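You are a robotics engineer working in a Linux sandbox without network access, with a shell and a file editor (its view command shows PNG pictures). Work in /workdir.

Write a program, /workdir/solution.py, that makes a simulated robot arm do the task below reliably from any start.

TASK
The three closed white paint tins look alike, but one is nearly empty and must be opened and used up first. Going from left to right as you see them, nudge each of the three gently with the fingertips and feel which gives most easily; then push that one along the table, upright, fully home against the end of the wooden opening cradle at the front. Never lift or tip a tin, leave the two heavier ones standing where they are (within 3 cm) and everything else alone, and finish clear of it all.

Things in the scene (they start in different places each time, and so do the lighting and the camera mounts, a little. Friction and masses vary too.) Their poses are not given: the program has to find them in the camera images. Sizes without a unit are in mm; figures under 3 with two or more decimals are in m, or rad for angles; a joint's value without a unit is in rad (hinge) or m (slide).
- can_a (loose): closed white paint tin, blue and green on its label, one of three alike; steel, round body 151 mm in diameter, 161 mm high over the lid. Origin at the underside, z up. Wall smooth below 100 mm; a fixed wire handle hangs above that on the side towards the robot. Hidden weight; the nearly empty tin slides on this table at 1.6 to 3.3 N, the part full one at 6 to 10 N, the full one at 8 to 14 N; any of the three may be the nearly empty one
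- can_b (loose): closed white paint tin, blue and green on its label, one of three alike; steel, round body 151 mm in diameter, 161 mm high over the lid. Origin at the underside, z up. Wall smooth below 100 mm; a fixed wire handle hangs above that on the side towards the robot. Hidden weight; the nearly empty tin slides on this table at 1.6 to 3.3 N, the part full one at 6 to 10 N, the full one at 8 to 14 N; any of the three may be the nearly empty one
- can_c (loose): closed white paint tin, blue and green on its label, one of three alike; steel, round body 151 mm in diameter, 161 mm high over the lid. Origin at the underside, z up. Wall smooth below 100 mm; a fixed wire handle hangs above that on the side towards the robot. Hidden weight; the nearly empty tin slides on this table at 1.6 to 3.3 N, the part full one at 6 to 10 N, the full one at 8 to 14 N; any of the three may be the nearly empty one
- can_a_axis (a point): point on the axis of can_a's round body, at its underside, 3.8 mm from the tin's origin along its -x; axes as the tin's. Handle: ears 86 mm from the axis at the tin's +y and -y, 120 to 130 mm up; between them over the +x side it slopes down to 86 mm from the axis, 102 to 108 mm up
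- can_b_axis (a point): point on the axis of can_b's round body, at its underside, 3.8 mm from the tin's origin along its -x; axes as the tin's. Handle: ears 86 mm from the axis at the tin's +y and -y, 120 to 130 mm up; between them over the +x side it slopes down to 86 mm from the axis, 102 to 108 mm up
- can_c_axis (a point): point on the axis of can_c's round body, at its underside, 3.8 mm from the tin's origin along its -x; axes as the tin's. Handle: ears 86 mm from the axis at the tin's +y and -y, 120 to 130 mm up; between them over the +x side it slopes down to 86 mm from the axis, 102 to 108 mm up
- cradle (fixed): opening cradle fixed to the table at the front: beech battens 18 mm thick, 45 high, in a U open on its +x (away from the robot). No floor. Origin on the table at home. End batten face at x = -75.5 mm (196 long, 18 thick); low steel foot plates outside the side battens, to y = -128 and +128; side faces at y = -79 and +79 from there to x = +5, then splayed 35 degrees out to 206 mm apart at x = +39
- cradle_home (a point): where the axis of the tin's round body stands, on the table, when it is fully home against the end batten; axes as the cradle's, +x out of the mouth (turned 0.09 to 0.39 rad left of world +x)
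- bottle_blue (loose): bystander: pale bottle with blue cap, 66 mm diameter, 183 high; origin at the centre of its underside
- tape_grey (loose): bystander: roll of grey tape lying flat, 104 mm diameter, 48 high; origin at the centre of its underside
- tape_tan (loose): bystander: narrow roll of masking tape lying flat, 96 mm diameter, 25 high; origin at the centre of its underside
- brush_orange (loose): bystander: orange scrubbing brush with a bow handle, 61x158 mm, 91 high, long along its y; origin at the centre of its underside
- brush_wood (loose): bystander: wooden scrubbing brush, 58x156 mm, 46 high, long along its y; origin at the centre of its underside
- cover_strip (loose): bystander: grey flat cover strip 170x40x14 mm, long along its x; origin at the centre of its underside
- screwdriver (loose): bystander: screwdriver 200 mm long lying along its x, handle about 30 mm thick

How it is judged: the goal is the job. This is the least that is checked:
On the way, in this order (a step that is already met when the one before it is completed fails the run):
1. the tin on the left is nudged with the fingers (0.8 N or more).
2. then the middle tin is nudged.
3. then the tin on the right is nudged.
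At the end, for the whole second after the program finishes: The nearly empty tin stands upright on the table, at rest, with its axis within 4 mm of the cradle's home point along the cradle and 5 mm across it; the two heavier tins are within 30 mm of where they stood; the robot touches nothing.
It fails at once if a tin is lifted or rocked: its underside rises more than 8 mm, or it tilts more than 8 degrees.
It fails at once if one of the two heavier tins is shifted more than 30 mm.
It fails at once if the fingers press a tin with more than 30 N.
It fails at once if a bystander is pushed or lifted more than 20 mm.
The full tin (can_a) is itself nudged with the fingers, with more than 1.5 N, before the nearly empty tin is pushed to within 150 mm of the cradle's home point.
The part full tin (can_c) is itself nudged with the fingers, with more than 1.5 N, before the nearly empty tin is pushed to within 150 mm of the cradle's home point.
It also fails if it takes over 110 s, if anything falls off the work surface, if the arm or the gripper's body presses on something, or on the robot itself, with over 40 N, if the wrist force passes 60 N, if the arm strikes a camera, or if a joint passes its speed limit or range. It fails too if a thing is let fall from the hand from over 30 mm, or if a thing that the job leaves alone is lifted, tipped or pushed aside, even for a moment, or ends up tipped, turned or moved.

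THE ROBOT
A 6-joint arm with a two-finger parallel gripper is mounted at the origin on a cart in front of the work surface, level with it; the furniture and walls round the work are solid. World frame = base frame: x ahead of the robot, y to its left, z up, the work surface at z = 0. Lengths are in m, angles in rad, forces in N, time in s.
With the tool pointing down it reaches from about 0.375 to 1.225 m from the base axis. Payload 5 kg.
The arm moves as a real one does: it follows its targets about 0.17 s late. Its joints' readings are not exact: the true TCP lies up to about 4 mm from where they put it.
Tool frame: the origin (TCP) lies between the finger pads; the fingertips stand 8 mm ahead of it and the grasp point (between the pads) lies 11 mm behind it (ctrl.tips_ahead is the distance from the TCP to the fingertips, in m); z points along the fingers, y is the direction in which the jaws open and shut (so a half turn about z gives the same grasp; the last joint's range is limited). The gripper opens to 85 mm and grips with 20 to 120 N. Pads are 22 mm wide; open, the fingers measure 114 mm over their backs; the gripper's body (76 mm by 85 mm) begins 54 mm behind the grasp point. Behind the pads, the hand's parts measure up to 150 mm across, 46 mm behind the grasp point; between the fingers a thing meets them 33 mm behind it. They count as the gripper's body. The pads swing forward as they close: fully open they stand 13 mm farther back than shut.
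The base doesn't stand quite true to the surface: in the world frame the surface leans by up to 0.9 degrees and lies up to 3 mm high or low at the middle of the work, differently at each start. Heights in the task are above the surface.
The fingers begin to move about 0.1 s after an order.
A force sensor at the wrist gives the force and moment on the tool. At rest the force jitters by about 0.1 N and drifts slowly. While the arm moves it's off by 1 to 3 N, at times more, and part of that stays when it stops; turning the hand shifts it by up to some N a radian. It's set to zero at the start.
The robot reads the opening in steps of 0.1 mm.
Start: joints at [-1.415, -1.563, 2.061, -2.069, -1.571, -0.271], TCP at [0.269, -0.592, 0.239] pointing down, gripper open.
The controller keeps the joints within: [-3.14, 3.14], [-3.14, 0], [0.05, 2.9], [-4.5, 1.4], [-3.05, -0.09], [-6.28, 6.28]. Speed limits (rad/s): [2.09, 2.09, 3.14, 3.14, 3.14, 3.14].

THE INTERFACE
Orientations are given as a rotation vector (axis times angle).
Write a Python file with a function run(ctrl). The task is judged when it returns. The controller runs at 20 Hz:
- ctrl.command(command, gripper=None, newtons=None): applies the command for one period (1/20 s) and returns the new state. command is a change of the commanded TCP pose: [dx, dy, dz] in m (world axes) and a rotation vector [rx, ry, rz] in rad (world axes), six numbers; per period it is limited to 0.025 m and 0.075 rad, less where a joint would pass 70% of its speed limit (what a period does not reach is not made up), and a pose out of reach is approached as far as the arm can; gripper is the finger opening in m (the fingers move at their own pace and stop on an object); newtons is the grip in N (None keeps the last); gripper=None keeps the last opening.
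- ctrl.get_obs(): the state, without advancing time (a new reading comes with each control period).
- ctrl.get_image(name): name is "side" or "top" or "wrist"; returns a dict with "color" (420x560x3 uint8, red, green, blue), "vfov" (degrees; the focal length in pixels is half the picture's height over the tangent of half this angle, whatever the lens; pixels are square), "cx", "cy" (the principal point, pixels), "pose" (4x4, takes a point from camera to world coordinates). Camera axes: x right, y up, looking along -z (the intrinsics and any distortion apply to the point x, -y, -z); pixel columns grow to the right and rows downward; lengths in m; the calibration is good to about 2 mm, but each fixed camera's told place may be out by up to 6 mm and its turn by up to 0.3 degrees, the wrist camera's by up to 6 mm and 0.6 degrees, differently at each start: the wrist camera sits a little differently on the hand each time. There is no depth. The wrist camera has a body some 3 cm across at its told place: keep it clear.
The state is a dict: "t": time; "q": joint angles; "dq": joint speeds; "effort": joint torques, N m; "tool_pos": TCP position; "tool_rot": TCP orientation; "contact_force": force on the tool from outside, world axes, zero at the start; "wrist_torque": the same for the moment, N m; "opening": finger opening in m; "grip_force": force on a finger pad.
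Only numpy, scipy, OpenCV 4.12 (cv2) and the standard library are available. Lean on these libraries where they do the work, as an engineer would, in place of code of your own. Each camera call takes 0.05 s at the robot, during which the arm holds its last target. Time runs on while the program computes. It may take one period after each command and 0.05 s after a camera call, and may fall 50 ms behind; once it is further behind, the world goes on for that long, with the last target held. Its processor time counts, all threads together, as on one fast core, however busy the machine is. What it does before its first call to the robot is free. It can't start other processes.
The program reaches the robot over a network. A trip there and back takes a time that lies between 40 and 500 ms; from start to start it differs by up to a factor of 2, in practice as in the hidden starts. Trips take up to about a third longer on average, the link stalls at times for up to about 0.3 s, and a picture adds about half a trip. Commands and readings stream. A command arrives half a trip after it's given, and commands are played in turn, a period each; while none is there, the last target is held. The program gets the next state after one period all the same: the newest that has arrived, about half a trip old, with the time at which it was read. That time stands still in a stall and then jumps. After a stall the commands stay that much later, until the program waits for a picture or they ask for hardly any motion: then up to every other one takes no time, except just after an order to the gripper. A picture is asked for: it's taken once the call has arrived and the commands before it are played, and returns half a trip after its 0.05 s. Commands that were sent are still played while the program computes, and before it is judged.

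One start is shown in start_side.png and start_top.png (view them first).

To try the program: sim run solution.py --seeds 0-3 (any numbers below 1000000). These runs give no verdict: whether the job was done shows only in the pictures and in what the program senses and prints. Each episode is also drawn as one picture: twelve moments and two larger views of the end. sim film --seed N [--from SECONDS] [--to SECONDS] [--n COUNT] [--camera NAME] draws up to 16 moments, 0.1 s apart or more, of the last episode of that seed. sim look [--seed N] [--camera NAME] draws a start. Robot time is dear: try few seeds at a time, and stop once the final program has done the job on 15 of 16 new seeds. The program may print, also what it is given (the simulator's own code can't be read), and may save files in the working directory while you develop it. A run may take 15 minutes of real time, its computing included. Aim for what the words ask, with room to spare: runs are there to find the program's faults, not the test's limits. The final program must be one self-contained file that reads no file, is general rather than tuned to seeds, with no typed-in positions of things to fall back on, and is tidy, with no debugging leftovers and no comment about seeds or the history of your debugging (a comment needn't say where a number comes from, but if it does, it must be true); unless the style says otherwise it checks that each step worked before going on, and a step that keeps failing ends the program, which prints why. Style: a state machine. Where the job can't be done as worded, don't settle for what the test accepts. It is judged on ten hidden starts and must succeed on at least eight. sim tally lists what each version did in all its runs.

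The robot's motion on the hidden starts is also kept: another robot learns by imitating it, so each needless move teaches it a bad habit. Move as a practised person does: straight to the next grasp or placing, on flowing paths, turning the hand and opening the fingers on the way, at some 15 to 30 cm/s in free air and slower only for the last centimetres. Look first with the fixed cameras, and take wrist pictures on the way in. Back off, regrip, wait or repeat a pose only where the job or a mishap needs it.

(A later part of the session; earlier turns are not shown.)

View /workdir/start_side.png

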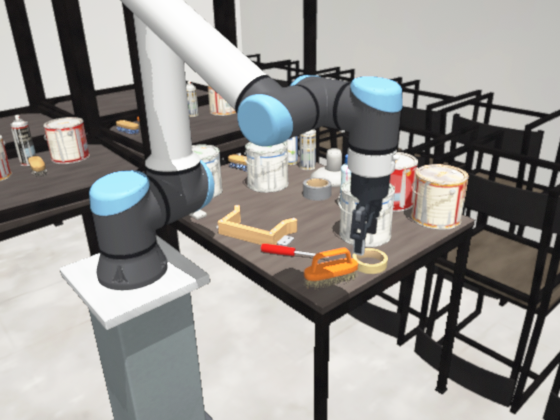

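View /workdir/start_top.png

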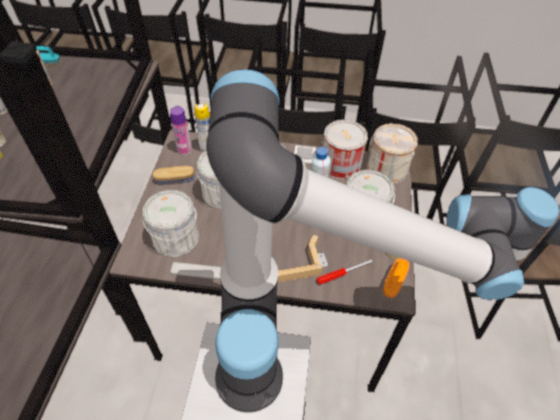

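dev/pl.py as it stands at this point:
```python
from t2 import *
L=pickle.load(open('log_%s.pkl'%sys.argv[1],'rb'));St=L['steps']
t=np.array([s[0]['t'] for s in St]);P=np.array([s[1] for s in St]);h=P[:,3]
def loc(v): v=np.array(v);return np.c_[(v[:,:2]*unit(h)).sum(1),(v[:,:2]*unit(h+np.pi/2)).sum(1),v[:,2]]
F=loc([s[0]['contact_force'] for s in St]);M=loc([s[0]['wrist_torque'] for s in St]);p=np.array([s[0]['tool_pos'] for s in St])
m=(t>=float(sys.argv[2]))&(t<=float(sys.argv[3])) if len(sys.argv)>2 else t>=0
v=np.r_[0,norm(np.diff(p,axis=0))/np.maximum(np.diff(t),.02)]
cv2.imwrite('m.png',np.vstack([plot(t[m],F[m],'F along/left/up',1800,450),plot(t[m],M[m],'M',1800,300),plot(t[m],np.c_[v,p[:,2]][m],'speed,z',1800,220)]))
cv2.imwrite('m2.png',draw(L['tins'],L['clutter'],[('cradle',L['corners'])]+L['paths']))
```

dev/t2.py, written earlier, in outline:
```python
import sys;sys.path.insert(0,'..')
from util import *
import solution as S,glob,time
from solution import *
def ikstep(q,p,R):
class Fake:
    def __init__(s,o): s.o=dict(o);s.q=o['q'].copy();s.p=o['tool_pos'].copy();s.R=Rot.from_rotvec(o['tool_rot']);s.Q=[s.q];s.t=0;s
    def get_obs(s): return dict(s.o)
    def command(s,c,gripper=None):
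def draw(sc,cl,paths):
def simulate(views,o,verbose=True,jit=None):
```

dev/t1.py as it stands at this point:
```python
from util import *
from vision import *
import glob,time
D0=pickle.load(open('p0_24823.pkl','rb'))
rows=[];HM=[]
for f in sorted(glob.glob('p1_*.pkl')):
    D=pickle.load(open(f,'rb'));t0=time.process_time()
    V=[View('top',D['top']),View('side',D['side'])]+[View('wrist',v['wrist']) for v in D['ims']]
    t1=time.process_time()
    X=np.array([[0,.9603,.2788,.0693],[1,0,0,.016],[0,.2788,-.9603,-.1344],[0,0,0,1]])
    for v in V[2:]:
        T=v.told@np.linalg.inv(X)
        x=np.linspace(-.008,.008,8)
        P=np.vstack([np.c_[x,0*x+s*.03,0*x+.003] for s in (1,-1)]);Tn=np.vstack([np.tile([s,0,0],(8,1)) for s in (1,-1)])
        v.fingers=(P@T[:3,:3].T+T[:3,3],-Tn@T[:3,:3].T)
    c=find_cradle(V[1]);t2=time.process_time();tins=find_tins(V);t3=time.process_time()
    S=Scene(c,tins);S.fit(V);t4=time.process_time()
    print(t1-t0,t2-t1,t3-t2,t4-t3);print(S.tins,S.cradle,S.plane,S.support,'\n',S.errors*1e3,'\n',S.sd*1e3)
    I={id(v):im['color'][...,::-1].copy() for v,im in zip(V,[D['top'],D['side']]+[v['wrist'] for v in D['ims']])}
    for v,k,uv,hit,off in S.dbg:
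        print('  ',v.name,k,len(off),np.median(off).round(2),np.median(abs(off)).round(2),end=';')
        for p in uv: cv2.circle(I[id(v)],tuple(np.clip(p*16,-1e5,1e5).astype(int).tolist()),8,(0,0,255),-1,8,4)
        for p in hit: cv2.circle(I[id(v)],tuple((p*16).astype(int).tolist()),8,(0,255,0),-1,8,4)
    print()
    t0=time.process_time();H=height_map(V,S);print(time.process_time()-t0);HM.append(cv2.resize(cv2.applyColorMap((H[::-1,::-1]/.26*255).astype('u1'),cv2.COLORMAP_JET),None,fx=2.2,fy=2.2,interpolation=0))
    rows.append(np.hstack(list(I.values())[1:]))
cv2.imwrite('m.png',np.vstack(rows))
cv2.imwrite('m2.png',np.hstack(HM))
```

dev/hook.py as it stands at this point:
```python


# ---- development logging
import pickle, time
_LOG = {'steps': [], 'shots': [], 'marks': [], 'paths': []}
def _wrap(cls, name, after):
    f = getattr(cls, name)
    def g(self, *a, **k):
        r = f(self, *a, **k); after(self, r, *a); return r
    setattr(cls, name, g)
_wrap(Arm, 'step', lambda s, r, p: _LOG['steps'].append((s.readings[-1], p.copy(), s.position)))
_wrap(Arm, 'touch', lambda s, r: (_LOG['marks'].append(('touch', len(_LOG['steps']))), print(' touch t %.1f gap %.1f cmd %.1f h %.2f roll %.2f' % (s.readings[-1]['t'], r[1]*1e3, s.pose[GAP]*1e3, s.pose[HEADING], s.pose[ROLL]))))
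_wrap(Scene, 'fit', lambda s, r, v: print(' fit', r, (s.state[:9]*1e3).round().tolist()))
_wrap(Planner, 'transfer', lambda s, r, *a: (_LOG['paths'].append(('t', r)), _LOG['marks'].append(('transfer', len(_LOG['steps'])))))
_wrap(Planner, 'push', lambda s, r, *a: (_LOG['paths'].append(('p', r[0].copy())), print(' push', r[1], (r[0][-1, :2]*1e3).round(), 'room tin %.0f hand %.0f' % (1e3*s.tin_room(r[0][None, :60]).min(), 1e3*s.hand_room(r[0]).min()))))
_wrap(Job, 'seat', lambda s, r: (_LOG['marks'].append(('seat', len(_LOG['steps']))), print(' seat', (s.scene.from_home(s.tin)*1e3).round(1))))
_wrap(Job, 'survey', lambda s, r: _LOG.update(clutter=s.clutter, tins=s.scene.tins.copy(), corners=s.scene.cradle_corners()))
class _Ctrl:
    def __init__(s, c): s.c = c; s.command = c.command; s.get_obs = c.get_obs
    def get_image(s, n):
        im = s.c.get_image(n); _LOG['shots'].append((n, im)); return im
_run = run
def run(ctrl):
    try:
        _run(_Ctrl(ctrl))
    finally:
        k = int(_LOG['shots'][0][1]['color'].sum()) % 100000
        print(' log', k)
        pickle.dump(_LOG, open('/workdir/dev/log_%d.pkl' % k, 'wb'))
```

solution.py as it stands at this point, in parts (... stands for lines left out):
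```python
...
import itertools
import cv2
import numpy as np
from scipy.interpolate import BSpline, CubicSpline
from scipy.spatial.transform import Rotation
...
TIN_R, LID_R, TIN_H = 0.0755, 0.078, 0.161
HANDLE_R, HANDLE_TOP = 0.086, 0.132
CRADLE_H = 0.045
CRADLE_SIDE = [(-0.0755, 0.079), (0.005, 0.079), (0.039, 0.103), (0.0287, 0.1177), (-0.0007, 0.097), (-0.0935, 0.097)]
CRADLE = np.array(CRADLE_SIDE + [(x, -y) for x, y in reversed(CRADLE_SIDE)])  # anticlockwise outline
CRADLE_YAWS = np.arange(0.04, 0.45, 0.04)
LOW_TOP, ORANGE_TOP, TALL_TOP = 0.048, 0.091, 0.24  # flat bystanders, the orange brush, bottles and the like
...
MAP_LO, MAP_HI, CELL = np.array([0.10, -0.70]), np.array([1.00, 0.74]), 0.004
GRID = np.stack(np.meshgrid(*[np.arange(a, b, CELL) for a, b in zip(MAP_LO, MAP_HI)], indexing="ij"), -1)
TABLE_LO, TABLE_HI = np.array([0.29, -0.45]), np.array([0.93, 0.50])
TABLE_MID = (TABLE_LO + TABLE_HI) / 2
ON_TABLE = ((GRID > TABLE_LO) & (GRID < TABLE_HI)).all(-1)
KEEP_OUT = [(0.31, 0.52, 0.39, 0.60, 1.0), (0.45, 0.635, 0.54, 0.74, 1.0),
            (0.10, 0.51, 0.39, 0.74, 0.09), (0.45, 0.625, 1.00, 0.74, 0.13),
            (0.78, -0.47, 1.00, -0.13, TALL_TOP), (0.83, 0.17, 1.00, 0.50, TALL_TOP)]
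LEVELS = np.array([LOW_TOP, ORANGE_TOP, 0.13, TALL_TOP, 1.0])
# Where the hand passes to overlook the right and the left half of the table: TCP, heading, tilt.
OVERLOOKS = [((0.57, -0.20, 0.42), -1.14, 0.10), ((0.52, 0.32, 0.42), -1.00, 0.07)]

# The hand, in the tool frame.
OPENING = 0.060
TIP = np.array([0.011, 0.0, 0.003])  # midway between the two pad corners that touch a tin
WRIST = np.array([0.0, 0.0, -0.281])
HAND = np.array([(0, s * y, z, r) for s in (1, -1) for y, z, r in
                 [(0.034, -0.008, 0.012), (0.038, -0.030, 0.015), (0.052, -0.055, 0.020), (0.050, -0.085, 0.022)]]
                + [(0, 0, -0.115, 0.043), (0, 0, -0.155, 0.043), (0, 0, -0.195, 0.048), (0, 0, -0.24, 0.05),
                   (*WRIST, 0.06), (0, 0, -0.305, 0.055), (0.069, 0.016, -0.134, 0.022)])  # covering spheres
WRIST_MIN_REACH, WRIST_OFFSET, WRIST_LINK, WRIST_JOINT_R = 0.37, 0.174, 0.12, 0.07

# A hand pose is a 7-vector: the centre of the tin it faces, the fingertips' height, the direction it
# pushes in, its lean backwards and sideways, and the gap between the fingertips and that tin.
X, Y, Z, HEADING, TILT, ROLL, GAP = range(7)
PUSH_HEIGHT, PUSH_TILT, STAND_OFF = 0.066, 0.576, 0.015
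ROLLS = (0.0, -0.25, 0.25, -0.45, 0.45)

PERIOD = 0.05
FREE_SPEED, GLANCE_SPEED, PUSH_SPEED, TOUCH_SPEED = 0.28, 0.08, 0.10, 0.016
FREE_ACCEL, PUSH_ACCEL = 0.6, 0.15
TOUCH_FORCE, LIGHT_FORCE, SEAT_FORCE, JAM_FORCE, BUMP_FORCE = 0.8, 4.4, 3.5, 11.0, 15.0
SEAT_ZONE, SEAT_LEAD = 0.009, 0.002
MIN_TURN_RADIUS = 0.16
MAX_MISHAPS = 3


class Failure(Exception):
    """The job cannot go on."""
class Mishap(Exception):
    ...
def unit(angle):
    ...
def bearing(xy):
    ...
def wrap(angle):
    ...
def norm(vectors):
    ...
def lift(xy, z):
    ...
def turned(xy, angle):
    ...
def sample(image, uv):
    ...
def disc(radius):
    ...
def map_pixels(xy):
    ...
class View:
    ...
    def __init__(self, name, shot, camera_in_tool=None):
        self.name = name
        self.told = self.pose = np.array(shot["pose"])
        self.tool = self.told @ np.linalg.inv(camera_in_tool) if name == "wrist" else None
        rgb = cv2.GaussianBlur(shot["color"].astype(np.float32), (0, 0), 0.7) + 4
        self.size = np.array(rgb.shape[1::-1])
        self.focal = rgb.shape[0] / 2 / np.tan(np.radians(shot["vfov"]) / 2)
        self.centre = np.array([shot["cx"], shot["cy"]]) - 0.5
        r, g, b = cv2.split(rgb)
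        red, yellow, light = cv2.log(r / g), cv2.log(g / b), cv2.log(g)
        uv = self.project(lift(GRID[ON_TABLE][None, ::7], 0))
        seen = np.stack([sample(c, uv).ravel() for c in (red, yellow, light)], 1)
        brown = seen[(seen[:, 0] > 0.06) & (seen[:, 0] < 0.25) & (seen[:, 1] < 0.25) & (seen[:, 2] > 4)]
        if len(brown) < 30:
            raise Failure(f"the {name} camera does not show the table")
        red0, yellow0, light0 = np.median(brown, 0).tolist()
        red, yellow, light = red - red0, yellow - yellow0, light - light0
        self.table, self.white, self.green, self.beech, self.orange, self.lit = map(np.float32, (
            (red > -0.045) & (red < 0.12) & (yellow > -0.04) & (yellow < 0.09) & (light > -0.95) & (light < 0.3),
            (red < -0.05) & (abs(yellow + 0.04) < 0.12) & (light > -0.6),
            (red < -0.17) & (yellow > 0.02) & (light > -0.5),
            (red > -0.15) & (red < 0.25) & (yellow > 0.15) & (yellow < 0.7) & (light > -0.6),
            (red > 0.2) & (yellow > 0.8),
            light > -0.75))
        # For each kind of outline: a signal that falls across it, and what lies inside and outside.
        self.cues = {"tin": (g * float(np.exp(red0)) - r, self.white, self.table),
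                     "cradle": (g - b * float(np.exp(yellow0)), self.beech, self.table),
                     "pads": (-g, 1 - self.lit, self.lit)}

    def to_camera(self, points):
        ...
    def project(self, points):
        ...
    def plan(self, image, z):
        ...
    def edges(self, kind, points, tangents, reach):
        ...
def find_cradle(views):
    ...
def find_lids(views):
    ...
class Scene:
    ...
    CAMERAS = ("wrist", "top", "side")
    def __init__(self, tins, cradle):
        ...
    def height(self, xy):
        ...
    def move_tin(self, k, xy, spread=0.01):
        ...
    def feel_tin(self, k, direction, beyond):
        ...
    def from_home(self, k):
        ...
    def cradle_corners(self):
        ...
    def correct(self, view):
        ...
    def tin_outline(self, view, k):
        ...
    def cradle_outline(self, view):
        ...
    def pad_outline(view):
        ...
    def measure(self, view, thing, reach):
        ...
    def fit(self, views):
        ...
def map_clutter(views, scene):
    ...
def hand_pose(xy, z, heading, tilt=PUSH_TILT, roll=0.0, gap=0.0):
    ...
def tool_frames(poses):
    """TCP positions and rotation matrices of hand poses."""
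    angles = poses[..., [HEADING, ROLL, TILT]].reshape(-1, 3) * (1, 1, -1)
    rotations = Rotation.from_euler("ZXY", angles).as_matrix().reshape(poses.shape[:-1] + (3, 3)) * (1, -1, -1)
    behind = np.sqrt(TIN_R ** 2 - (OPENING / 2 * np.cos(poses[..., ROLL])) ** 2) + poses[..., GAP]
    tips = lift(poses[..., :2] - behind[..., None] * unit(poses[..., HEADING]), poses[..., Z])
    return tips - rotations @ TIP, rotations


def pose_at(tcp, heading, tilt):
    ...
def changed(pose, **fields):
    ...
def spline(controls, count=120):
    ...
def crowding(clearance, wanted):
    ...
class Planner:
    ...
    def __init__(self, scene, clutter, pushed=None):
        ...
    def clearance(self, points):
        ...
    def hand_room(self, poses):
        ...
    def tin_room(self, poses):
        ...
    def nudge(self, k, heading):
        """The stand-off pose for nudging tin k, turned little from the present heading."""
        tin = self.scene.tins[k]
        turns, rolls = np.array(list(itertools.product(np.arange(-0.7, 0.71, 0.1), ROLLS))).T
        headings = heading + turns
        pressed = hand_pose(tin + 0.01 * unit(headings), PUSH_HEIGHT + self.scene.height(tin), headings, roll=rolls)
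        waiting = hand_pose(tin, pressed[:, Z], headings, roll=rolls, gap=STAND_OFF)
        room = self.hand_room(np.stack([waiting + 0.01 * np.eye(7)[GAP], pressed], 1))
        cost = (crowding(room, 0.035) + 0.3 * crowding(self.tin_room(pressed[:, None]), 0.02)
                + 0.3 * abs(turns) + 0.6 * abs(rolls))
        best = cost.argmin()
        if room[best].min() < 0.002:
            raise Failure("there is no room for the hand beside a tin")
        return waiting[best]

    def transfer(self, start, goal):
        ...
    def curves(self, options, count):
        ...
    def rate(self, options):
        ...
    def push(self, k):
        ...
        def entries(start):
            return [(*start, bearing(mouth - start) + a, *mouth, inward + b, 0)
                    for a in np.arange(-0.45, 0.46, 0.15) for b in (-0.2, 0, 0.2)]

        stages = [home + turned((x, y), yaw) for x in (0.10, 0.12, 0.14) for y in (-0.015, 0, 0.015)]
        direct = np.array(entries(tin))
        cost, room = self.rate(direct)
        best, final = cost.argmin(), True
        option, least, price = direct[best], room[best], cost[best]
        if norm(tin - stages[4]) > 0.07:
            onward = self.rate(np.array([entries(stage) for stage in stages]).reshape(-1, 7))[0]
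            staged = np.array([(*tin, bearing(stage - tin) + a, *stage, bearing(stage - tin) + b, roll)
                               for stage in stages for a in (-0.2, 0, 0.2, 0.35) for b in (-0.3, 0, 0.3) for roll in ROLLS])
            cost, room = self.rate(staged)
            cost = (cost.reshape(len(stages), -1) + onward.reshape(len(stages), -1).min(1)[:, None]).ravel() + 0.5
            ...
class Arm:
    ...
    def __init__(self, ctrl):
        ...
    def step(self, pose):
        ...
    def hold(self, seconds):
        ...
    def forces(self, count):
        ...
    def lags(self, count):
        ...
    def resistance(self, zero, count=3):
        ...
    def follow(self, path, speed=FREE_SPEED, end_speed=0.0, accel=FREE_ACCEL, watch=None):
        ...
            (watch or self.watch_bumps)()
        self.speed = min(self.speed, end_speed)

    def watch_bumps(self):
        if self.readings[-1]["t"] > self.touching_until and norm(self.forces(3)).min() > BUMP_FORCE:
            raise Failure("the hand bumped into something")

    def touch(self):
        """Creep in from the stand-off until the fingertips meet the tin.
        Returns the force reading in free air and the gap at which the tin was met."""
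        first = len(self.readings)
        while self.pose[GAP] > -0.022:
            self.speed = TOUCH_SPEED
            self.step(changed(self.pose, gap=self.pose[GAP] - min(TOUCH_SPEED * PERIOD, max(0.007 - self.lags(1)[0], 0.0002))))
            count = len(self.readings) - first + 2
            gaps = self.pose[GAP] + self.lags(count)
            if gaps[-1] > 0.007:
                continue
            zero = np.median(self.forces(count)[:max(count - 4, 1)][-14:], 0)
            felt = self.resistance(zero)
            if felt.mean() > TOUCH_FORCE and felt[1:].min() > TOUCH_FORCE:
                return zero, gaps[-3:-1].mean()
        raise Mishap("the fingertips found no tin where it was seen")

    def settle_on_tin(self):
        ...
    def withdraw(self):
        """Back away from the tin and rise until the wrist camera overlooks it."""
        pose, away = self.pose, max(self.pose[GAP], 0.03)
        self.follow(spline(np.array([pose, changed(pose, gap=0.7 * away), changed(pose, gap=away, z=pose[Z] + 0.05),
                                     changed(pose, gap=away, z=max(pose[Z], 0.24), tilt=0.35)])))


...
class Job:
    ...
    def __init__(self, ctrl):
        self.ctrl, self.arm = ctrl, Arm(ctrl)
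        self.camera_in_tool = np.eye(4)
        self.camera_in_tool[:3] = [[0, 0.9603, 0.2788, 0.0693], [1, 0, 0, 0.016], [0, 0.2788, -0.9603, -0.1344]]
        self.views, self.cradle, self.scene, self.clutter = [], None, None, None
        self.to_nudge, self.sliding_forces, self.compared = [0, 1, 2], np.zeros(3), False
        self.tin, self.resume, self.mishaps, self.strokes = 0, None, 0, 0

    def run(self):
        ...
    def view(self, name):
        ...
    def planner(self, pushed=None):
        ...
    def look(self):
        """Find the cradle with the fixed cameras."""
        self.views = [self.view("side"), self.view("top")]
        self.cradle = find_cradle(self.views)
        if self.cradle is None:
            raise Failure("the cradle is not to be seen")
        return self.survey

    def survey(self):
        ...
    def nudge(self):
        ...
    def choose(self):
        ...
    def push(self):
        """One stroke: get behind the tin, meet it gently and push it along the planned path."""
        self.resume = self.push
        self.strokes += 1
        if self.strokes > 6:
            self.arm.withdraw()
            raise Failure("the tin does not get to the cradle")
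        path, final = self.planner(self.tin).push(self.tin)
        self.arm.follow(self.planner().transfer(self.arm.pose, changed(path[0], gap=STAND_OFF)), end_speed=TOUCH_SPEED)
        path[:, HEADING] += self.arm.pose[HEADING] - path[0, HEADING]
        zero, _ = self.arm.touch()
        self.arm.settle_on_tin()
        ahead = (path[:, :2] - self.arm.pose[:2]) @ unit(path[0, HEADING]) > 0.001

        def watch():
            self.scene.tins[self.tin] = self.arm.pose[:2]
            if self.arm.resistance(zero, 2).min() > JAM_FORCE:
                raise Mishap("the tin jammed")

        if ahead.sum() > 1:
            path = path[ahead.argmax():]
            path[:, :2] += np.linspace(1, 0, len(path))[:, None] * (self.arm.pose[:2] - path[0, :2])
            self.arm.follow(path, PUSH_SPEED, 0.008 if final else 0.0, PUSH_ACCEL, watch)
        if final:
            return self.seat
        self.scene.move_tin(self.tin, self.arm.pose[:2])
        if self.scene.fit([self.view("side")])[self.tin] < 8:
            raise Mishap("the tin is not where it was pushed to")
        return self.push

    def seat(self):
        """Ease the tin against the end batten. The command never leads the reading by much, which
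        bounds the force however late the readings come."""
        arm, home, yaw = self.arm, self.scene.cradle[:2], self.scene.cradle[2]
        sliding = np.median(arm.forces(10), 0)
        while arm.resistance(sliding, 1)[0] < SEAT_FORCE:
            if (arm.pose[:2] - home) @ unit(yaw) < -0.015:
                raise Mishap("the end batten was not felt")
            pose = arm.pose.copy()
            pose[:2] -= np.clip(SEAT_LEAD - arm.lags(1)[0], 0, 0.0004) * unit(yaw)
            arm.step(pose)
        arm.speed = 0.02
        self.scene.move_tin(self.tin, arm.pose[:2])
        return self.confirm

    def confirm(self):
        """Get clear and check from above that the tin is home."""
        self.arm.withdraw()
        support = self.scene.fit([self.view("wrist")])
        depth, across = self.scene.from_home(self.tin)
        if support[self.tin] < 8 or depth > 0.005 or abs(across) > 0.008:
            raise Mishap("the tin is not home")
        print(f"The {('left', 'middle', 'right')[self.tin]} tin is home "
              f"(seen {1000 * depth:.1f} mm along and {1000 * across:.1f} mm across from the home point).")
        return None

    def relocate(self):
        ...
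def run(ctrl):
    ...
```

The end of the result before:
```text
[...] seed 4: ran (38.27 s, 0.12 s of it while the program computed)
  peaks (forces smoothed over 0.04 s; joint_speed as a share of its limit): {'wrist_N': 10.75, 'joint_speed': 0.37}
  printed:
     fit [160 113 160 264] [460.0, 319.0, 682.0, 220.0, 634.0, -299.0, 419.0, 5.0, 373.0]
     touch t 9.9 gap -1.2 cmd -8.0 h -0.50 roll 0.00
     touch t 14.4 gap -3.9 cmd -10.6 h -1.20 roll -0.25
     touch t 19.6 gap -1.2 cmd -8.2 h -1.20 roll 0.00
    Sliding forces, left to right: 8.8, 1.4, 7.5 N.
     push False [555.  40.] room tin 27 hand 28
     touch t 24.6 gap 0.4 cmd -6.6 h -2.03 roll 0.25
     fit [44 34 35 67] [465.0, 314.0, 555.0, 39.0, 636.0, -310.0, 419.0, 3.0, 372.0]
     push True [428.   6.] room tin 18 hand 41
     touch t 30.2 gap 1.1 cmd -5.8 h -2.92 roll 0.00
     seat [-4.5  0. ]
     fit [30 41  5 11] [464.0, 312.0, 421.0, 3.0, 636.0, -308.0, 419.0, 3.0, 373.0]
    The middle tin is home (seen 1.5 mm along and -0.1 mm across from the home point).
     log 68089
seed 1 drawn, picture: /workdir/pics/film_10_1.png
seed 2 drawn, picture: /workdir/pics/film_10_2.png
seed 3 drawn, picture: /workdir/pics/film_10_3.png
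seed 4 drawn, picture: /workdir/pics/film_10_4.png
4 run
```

```bash
cd /workdir/dev; python3 pl.py 96776 24 45; cat > fin.py <<'E'
from t2 import *
I=[]
for k in sys.argv[1:]:
    L=pickle.load(open('log_%s.pkl'%k,'rb'));I.append(L['shots'][-1][1]['color'][...,::-1])
while len(I)%4: I.append(0*I[0])
cv2.imwrite('m3.png',np.vstack([np.hstack(I[i:i+4]) for i in range(0,len(I),4)]))
E
python3 fin.py 24823 84767 96776 68089
```

View /workdir/dev/m.png

View /workdir/dev/m3.png

View /workdir/pics/film_10_3.png

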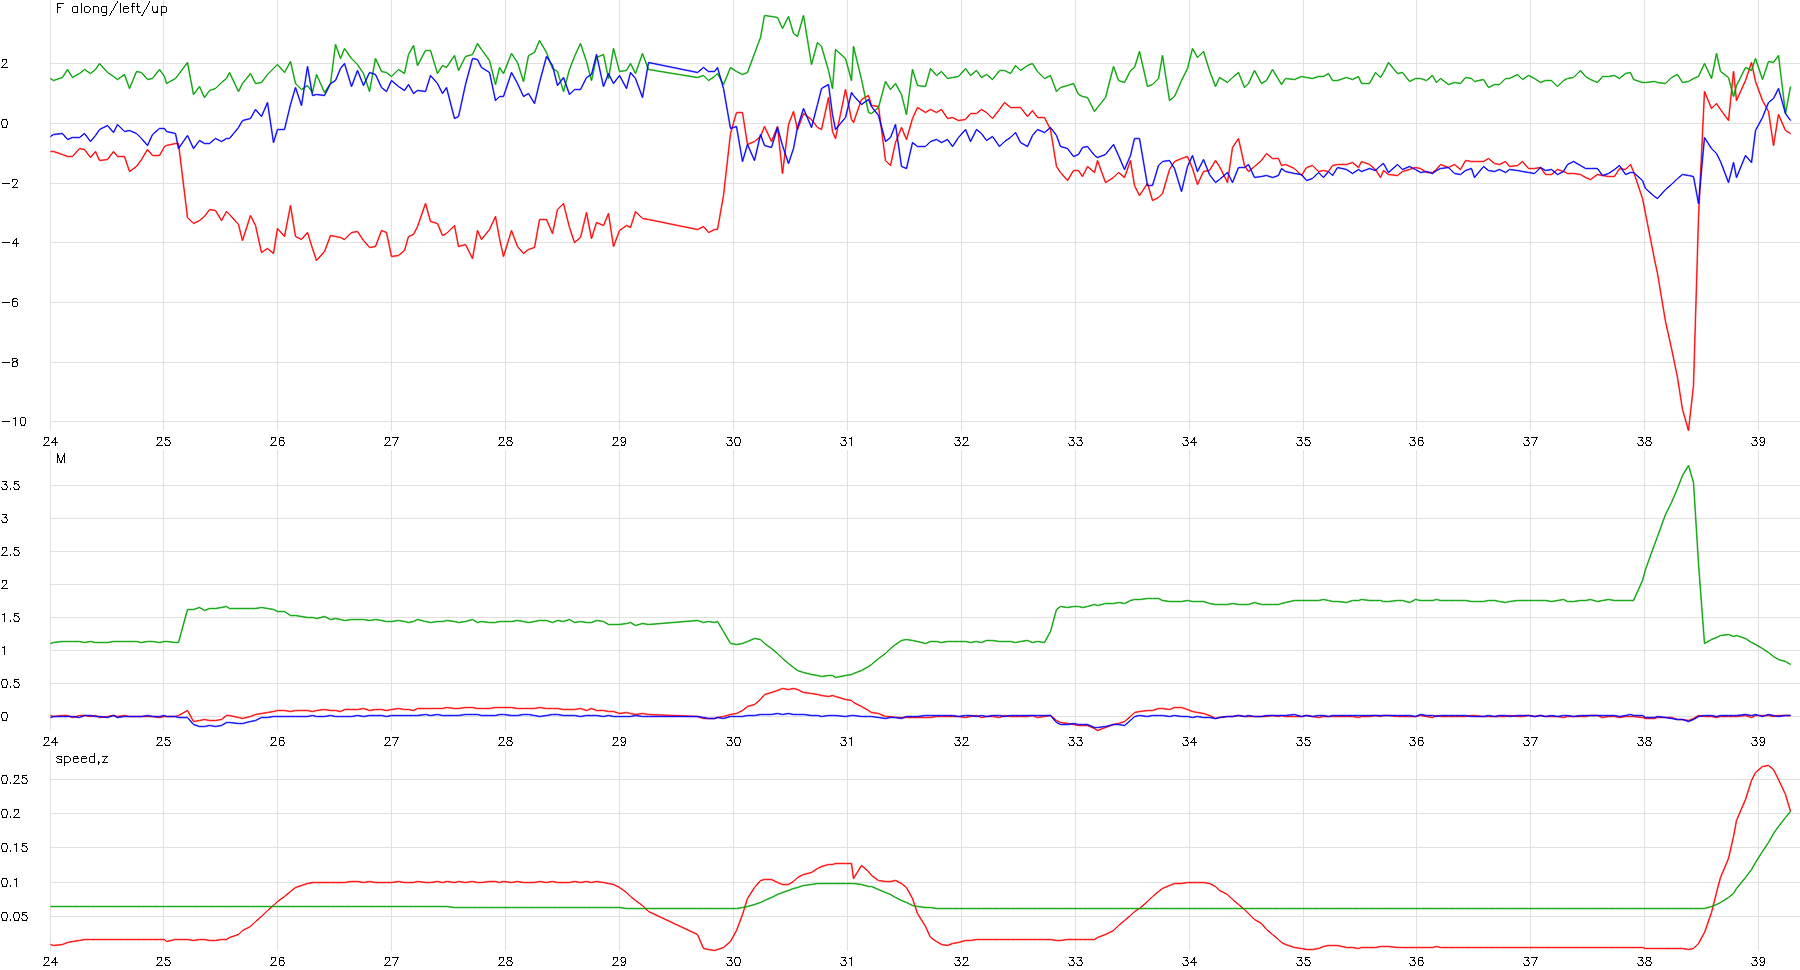

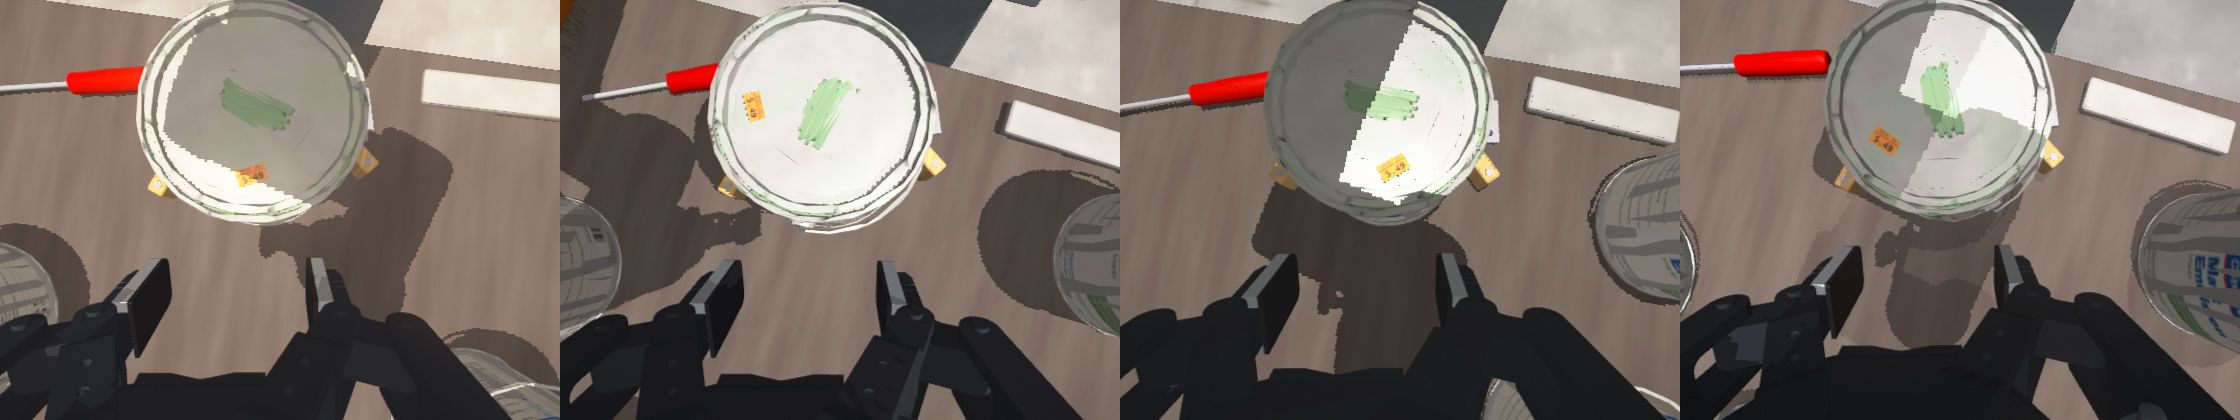

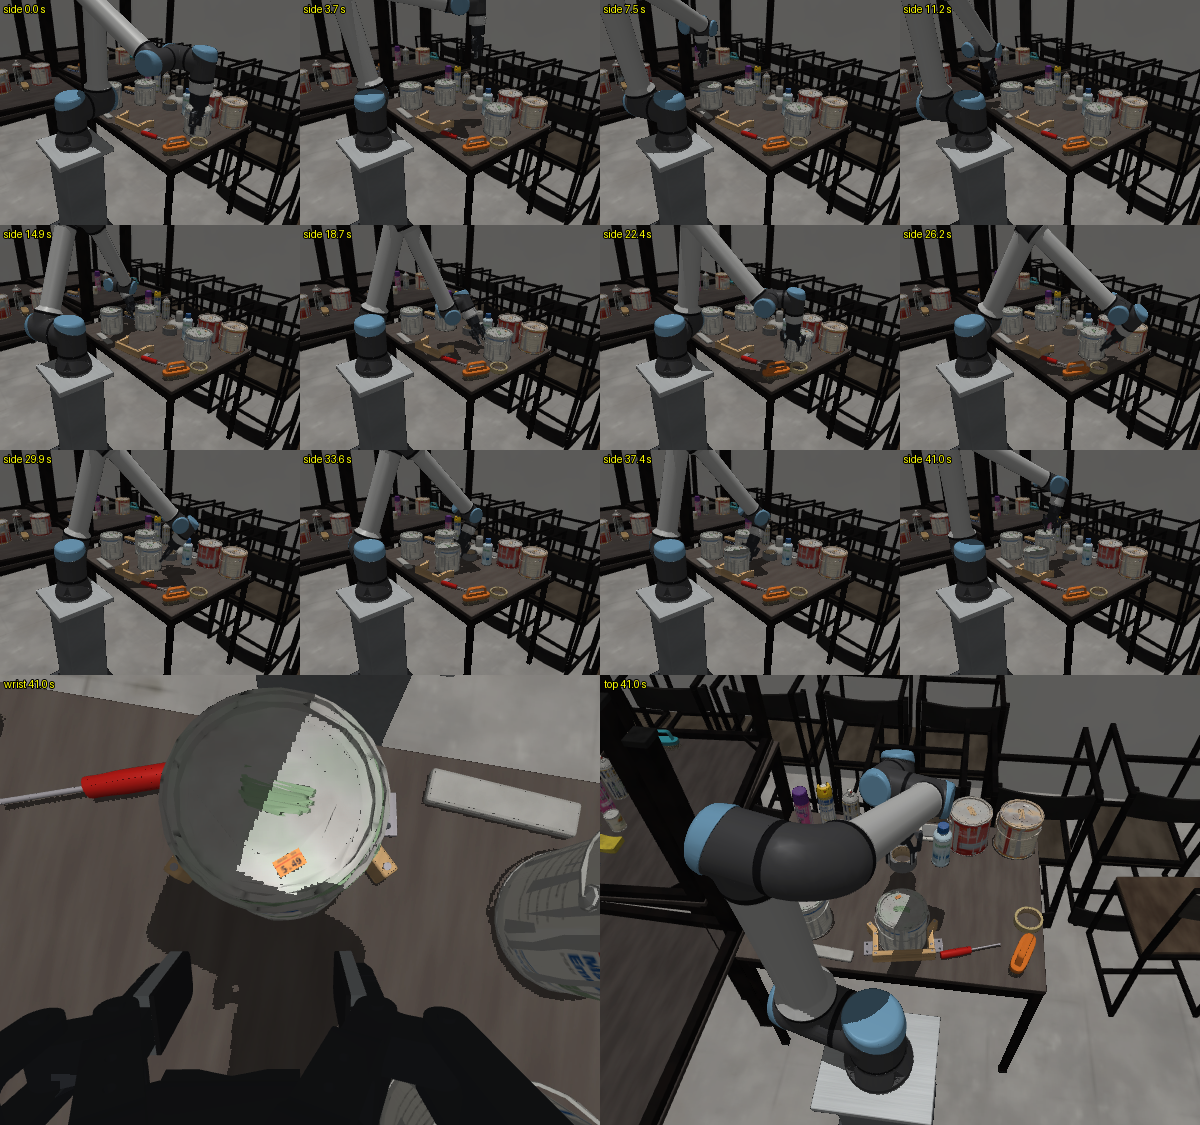

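```bash
cd /workdir; python3 - <<'E'
s=open('solution.py').read()
def rep(a,b):
    global s
    assert s.count(a)==1,(a,s.count(a)); s=s.replace(a,b)
rep("WRIST = np.array([0.0, 0.0, -0.281])","TIP_GIVE = 0.002  # how much later than sharp corners the pads are felt to touch\nWRIST = np.array([0.0, 0.0, -0.281])")
rep("** 2) + poses[..., GAP]","** 2) - TIP_GIVE + poses[..., GAP]")
rep("0.8, 4.4, 3.5, 11.0, 15.0","0.8, 4.0, 3.5, 10.0, 15.0")
rep("SEAT_ZONE, SEAT_LEAD = 0.009, 0.002","SEAT_ZONE = 0.007  # the planned push ends this far from home; the rest is done by feel\nTOUCH_LEAD, SEAT_LEAD = 0.007, 0.0028  # how far the command may run ahead of the readings")
rep("0.066, 0.576, 0.015","0.066, 0.576, 0.014")
rep("(light > -0.95)","(light > -1.1)")
rep("0.3 * abs(turns) + 0.6 * abs(rolls)","0.3 * abs(turns) + 1.2 * abs(rolls)")
rep(".ravel() + 0.5",".ravel() + 1.5")
rep("def touch(self):","def touch(self, lead=TOUCH_LEAD):")
rep('''            self.speed = TOUCH_SPEED
            self.step(changed(self.pose, gap=self.pose[GAP] - min(TOUCH_SPEED * PERIOD, max(0.007 - self.lags(1)[0], 0.0002))))
''','''            advance = np.clip(lead - self.lags(1)[0], 0.0001, TOUCH_SPEED * PERIOD)
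            self.speed = advance / PERIOD
            self.step(changed(self.pose, gap=self.pose[GAP] - advance))
''')
rep('''max(self.pose[GAP], 0.03)''','''max(self.pose[GAP], 0.035)''')
rep("gap=0.7 * away","gap=0.85 * away")
rep('''        self.camera_in_tool = np.eye(4)
        self.camera_in_tool[:3] = [[0, 0.9603, 0.2788, 0.0693], [1, 0, 0, 0.016], [0, 0.2788, -0.9603, -0.1344]]
        self.views, self.cradle, self.scene, self.clutter = [], None, None, None
''','''        self.camera_in_tool = self.views = self.cradle = self.scene = self.clutter = self.free_force = None
''')
rep('''        """Find the cradle with the fixed cameras."""
''','''        """Note where the wrist camera sits on the resting hand, and find the cradle with the fixed cameras."""
        tool = np.eye(4)
        tool[:3, :3], tool[:3, 3] = self.arm.rotation, self.arm.position
        self.camera_in_tool = np.linalg.solve(tool, self.ctrl.get_image("wrist")["pose"])
''')
rep('''        zero, _ = self.arm.touch()
        self.arm.settle_on_tin()''','''        near_home = norm(self.scene.from_home(self.tin)) < 0.02
        self.free_force, _ = self.arm.touch(SEAT_LEAD if near_home else TOUCH_LEAD)
        self.arm.settle_on_tin()''')
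rep("self.arm.resistance(zero, 2).min() > JAM_FORCE","self.arm.resistance(self.free_force, 2).min() > JAM_FORCE")
rep("if ahead.sum() > 1:","if ahead.sum() > 1 and not near_home:")
rep("0.008 if final else 0.0","0.012 if final else 0.0")
rep('''        while arm.resistance(sliding, 1)[0] < SEAT_FORCE:''','''        while arm.resistance(sliding, 1)[0] < SEAT_FORCE and arm.resistance(self.free_force, 1)[0] < JAM_FORCE:''')
rep("np.clip(SEAT_LEAD - arm.lags(1)[0], 0, 0.0004)","np.clip(SEAT_LEAD - arm.lags(1)[0], 0, 0.0005)")
rep("depth > 0.005 or","depth > 0.007 or")
open('solution.py','w').write(s)
E
cd dev; cat >> hook.py <<'E'
_wrap(Job, 'look', lambda s, r: (_LOG.update(ct=s.camera_in_tool), print(' cam', s.camera_in_tool[:3, 3].round(4), s.camera_in_tool[:3, 0].round(4))))
E
sed -i "s/_LOG\['shots'\]\[0\]\[1\]/_LOG['shots'][1][1]/" hook.py
cat > t6.py <<'E'
from t2 import *
o=pickle.load(open('p0_24823.pkl','rb'))['obs'];rows=[]
for k in sys.argv[1:]:
    L=pickle.load(open('log_%s.pkl'%k,'rb'));sh=L['shots'][1:6] if 'ct' in L else L['shots'][:5]
    rows.append(simulate([View(n,im,L.get('ct',CT)) for n,im in sh],o,False))
cv2.imwrite('m.png',np.vstack(rows))
E
OPENBLAS_NUM_THREADS=1 python3 t6.py 24823 84767 96776 68089
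```

View /workdir/dev/m.png

```text
fit 0.134310469 0.04033279699999992 [175 129 169 288] [ 0.446   0.3117  0.6755  0.2324  0.6293 -0.2956] [ 0.4217 -0.0251  0.2415] [ 0.0001 -0.0079 -0.0074]
 nudge 0 [-0.6    0.576  0.   ] room 0.035 cpu 0.00 T[2.1s top 0.42 gap 0.050 room 0.004 mid 0.028 cpu 0.02]
 nudge 1 [-1.2    0.576  0.   ] room 0.016 cpu 0.00 T[2.5s top 0.20 gap 0.050 room -0.009 mid 0.025 cpu 0.02]
 nudge 2 [-1.2    0.576  0.   ] room 0.083 cpu 0.00 T[3.3s top 0.21 gap 0.075 room -0.009 mid 0.021 cpu 0.02]
  push 0 False h [-1.03 -1.23] roll 0.45 end [0.14 0.  ] R 0.29 tin 0.016 hand 0.018 cpu 0.04 T[3.6s top 0.24 gap 0.050 room -0.009 mid 0.014 cpu 0.02]
  push 0 True h [-2.75 -3.  ] roll 0.0 end [ 0.007 -0.   ] R 0.28 tin 0.009 hand 0.016 cpu 0.01 T[2.3s top 0.10 gap 0.030 room -0.009 mid 0.011 cpu 0.02]
  push 1 True h [-1.87 -3.  ] roll 0.0 end [ 0.007 -0.   ] R 0.21 tin 0.012 hand 0.027 cpu 0.04 T[3.4s top 0.20 gap 0.075 room -0.009 mid 0.015 cpu 0.02]
  push 2 False h [1.73 2.23] roll 0.0 end [ 0.1 -0. ] R 0.58 tin 0.014 hand 0.045 cpu 0.04 T[3.3s top 0.10 gap 0.050 room -0.009 mid 0.032 cpu 0.04]
  push 2 True h [3.38 3.38] roll 0.0 end [ 0.007 -0.   ] R 1000.00 tin 0.008 hand 0.025 cpu 0.00 T[1.8s top 0.07 gap 0.030 room -0.009 mid 0.014 cpu 0.02]
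fit 0.12576758199999993 0.03774554299999977 [171 122 185 282] [ 0.439   0.3116  0.6806  0.2281  0.6128 -0.2984] [ 0.4154 -0.0353  0.3707] [ 0.0022 -0.0008  0.0038]
 nudge 0 [-0.6    0.576  0.   ] room 0.039 cpu 0.00 T[2.1s top 0.42 gap 0.050 room 0.004 mid 0.032 cpu 0.02]
 nudge 1 [-1.2    0.576  0.   ] room 0.026 cpu 0.00 T[2.6s top 0.21 gap 0.050 room -0.009 mid 0.027 cpu 0.02]
 nudge 2 [-1.2    0.576  0.   ] room 0.077 cpu 0.00 T[3.3s top 0.21 gap 0.075 room -0.009 mid 0.020 cpu 0.02]
  push 0 False h [-0.89 -1.24] roll 0.45 end [ 0.14  -0.015] R 0.17 tin 0.021 hand 0.025 cpu 0.04 T[3.6s top 0.21 gap 0.075 room -0.009 mid 0.020 cpu 0.02]
  push 0 True h [-2.91 -2.87] roll 0.0 end [ 0.007 -0.   ] R 0.28 tin 0.008 hand 0.036 cpu 0.00 T[2.2s top 0.10 gap 0.030 room -0.009 mid 0.014 cpu 0.02]
  push 1 True h [-1.89 -2.87] roll 0.0 end [ 0.007 -0.   ] R 0.28 tin 0.011 hand 0.021 cpu 0.04 T[3.4s top 0.21 gap 0.075 room -0.009 mid 0.020 cpu 0.02]
  push 2 False h [1.58 2.08] roll 0.0 end [ 0.14  -0.015] R 0.56 tin 0.028 hand 0.034 cpu 0.04 T[3.2s top 0.10 gap 0.050 room -0.009 mid 0.032 cpu 0.04]
  push 2 True h [3.37 3.41] roll 0.0 end [ 0.007 -0.   ] R 0.28 tin 0.008 hand 0.036 cpu 0.00 T[2.1s top 0.10 gap 0.030 room -0.009 mid 0.016 cpu 0.02]
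fit 0.12346934800000042 0.03735316199999961 [161 136 179 287] [ 0.4347  0.3109  0.6676  0.2208  0.6298 -0.3137] [ 0.4147 -0.0125  0.1738] [-0.0005  0.0102 -0.0055]
 nudge 0 [-0.6    0.576  0.   ] room 0.043 cpu 0.00 T[2.1s top 0.42 gap 0.050 room 0.004 mid 0.029 cpu 0.02]
 nudge 1 [-1.3    0.576  0.   ] room 0.036 cpu 0.00 T[2.6s top 0.20 gap 0.050 room -0.009 mid 0.025 cpu 0.02]
 nudge 2 [-1.3    0.576  0.   ] room 0.077 cpu 0.00 T[3.3s top 0.21 gap 0.075 room -0.009 mid 0.019 cpu 0.02]
  push 0 False h [-1.02 -1.22] roll 0.45 end [ 0.14  -0.015] R 0.30 tin 0.008 hand 0.020 cpu 0.04 T[3.8s top 0.24 gap 0.075 room -0.009 mid 0.026 cpu 0.02]
  push 0 True h [-3.11 -3.07] roll 0.0 end [ 0.007 -0.   ] R 0.28 tin 0.009 hand 0.026 cpu 0.01 T[2.6s top 0.10 gap 0.030 room -0.009 mid 0.016 cpu 0.02]
  push 1 True h [-1.91 -3.07] roll 0.0 end [ 0.007 -0.   ] R 0.19 tin 0.011 hand 0.029 cpu 0.04 T[3.4s top 0.20 gap 0.075 room -0.009 mid 0.016 cpu 0.02]
  push 2 False h [1.66 2.16] roll 0.0 end [ 0.12 -0.  ] R 0.62 tin 0.033 hand 0.038 cpu 0.04 T[3.3s top 0.10 gap 0.050 room -0.009 mid 0.032 cpu 0.04]
  push 2 True h [3.32 3.32] roll 0.0 end [ 0.007 -0.   ] R 1000.00 tin 0.009 hand 0.028 cpu 0.01 T[1.8s top 0.10 gap 0.030 room -0.009 mid 0.016 cpu 0.02]
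fit 0.10689854599999915 0.033470553999999986 [160 113 160 264] [ 0.4597  0.3186  0.6817  0.2195  0.6344 -0.2993] [0.4189 0.0049 0.3727] [ 0.0003 -0.0063 -0.0054]
 nudge 0 [-0.5    0.576  0.   ] room 0.045 cpu 0.00 T[2.1s top 0.42 gap 0.050 room 0.004 mid 0.031 cpu 0.02]
 nudge 1 [-1.2    0.576 -0.25 ] room 0.022 cpu 0.00 T[2.6s top 0.20 gap 0.050 room -0.009 mid 0.025 cpu 0.02]
 nudge 2 [-1.2    0.576  0.   ] room 0.074 cpu 0.00 T[3.3s top 0.21 gap 0.075 room -0.009 mid 0.018 cpu 0.02]
  push 0 False h [-1.6 -1.4] roll -0.45 end [ 0.1   -0.015] R 0.27 tin 0.005 hand 0.012 cpu 0.04 T[3.7s top 0.24 gap 0.050 room -0.009 mid 0.016 cpu 0.02]
  push 0 True h [-3.   -2.87] roll 0.0 end [0.007 0.   ] R 0.28 tin 0.008 hand 0.020 cpu 0.00 T[2.4s top 0.10 gap 0.030 room -0.009 mid 0.013 cpu 0.02]
  push 1 True h [-2.   -2.87] roll 0.0 end [0.007 0.   ] R 0.23 tin 0.010 hand 0.002 cpu 0.04 T[3.4s top 0.24 gap 0.050 room -0.009 mid 0.017 cpu 0.02]
  push 2 False h [1.66 2.16] roll 0.0 end [ 0.12  -0.015] R 0.64 tin 0.015 hand 0.026 cpu 0.04 T[3.2s top 0.10 gap 0.050 room -0.009 mid 0.032 cpu 0.04]
  push 2 True h [3.19 3.51] roll 0.0 end [0.007 0.   ] R 0.24 tin 0.008 hand 0.016 cpu 0.00 T[1.8s top 0.07 gap 0.030 room -0.009 mid 0.014 cpu 0.02]
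```

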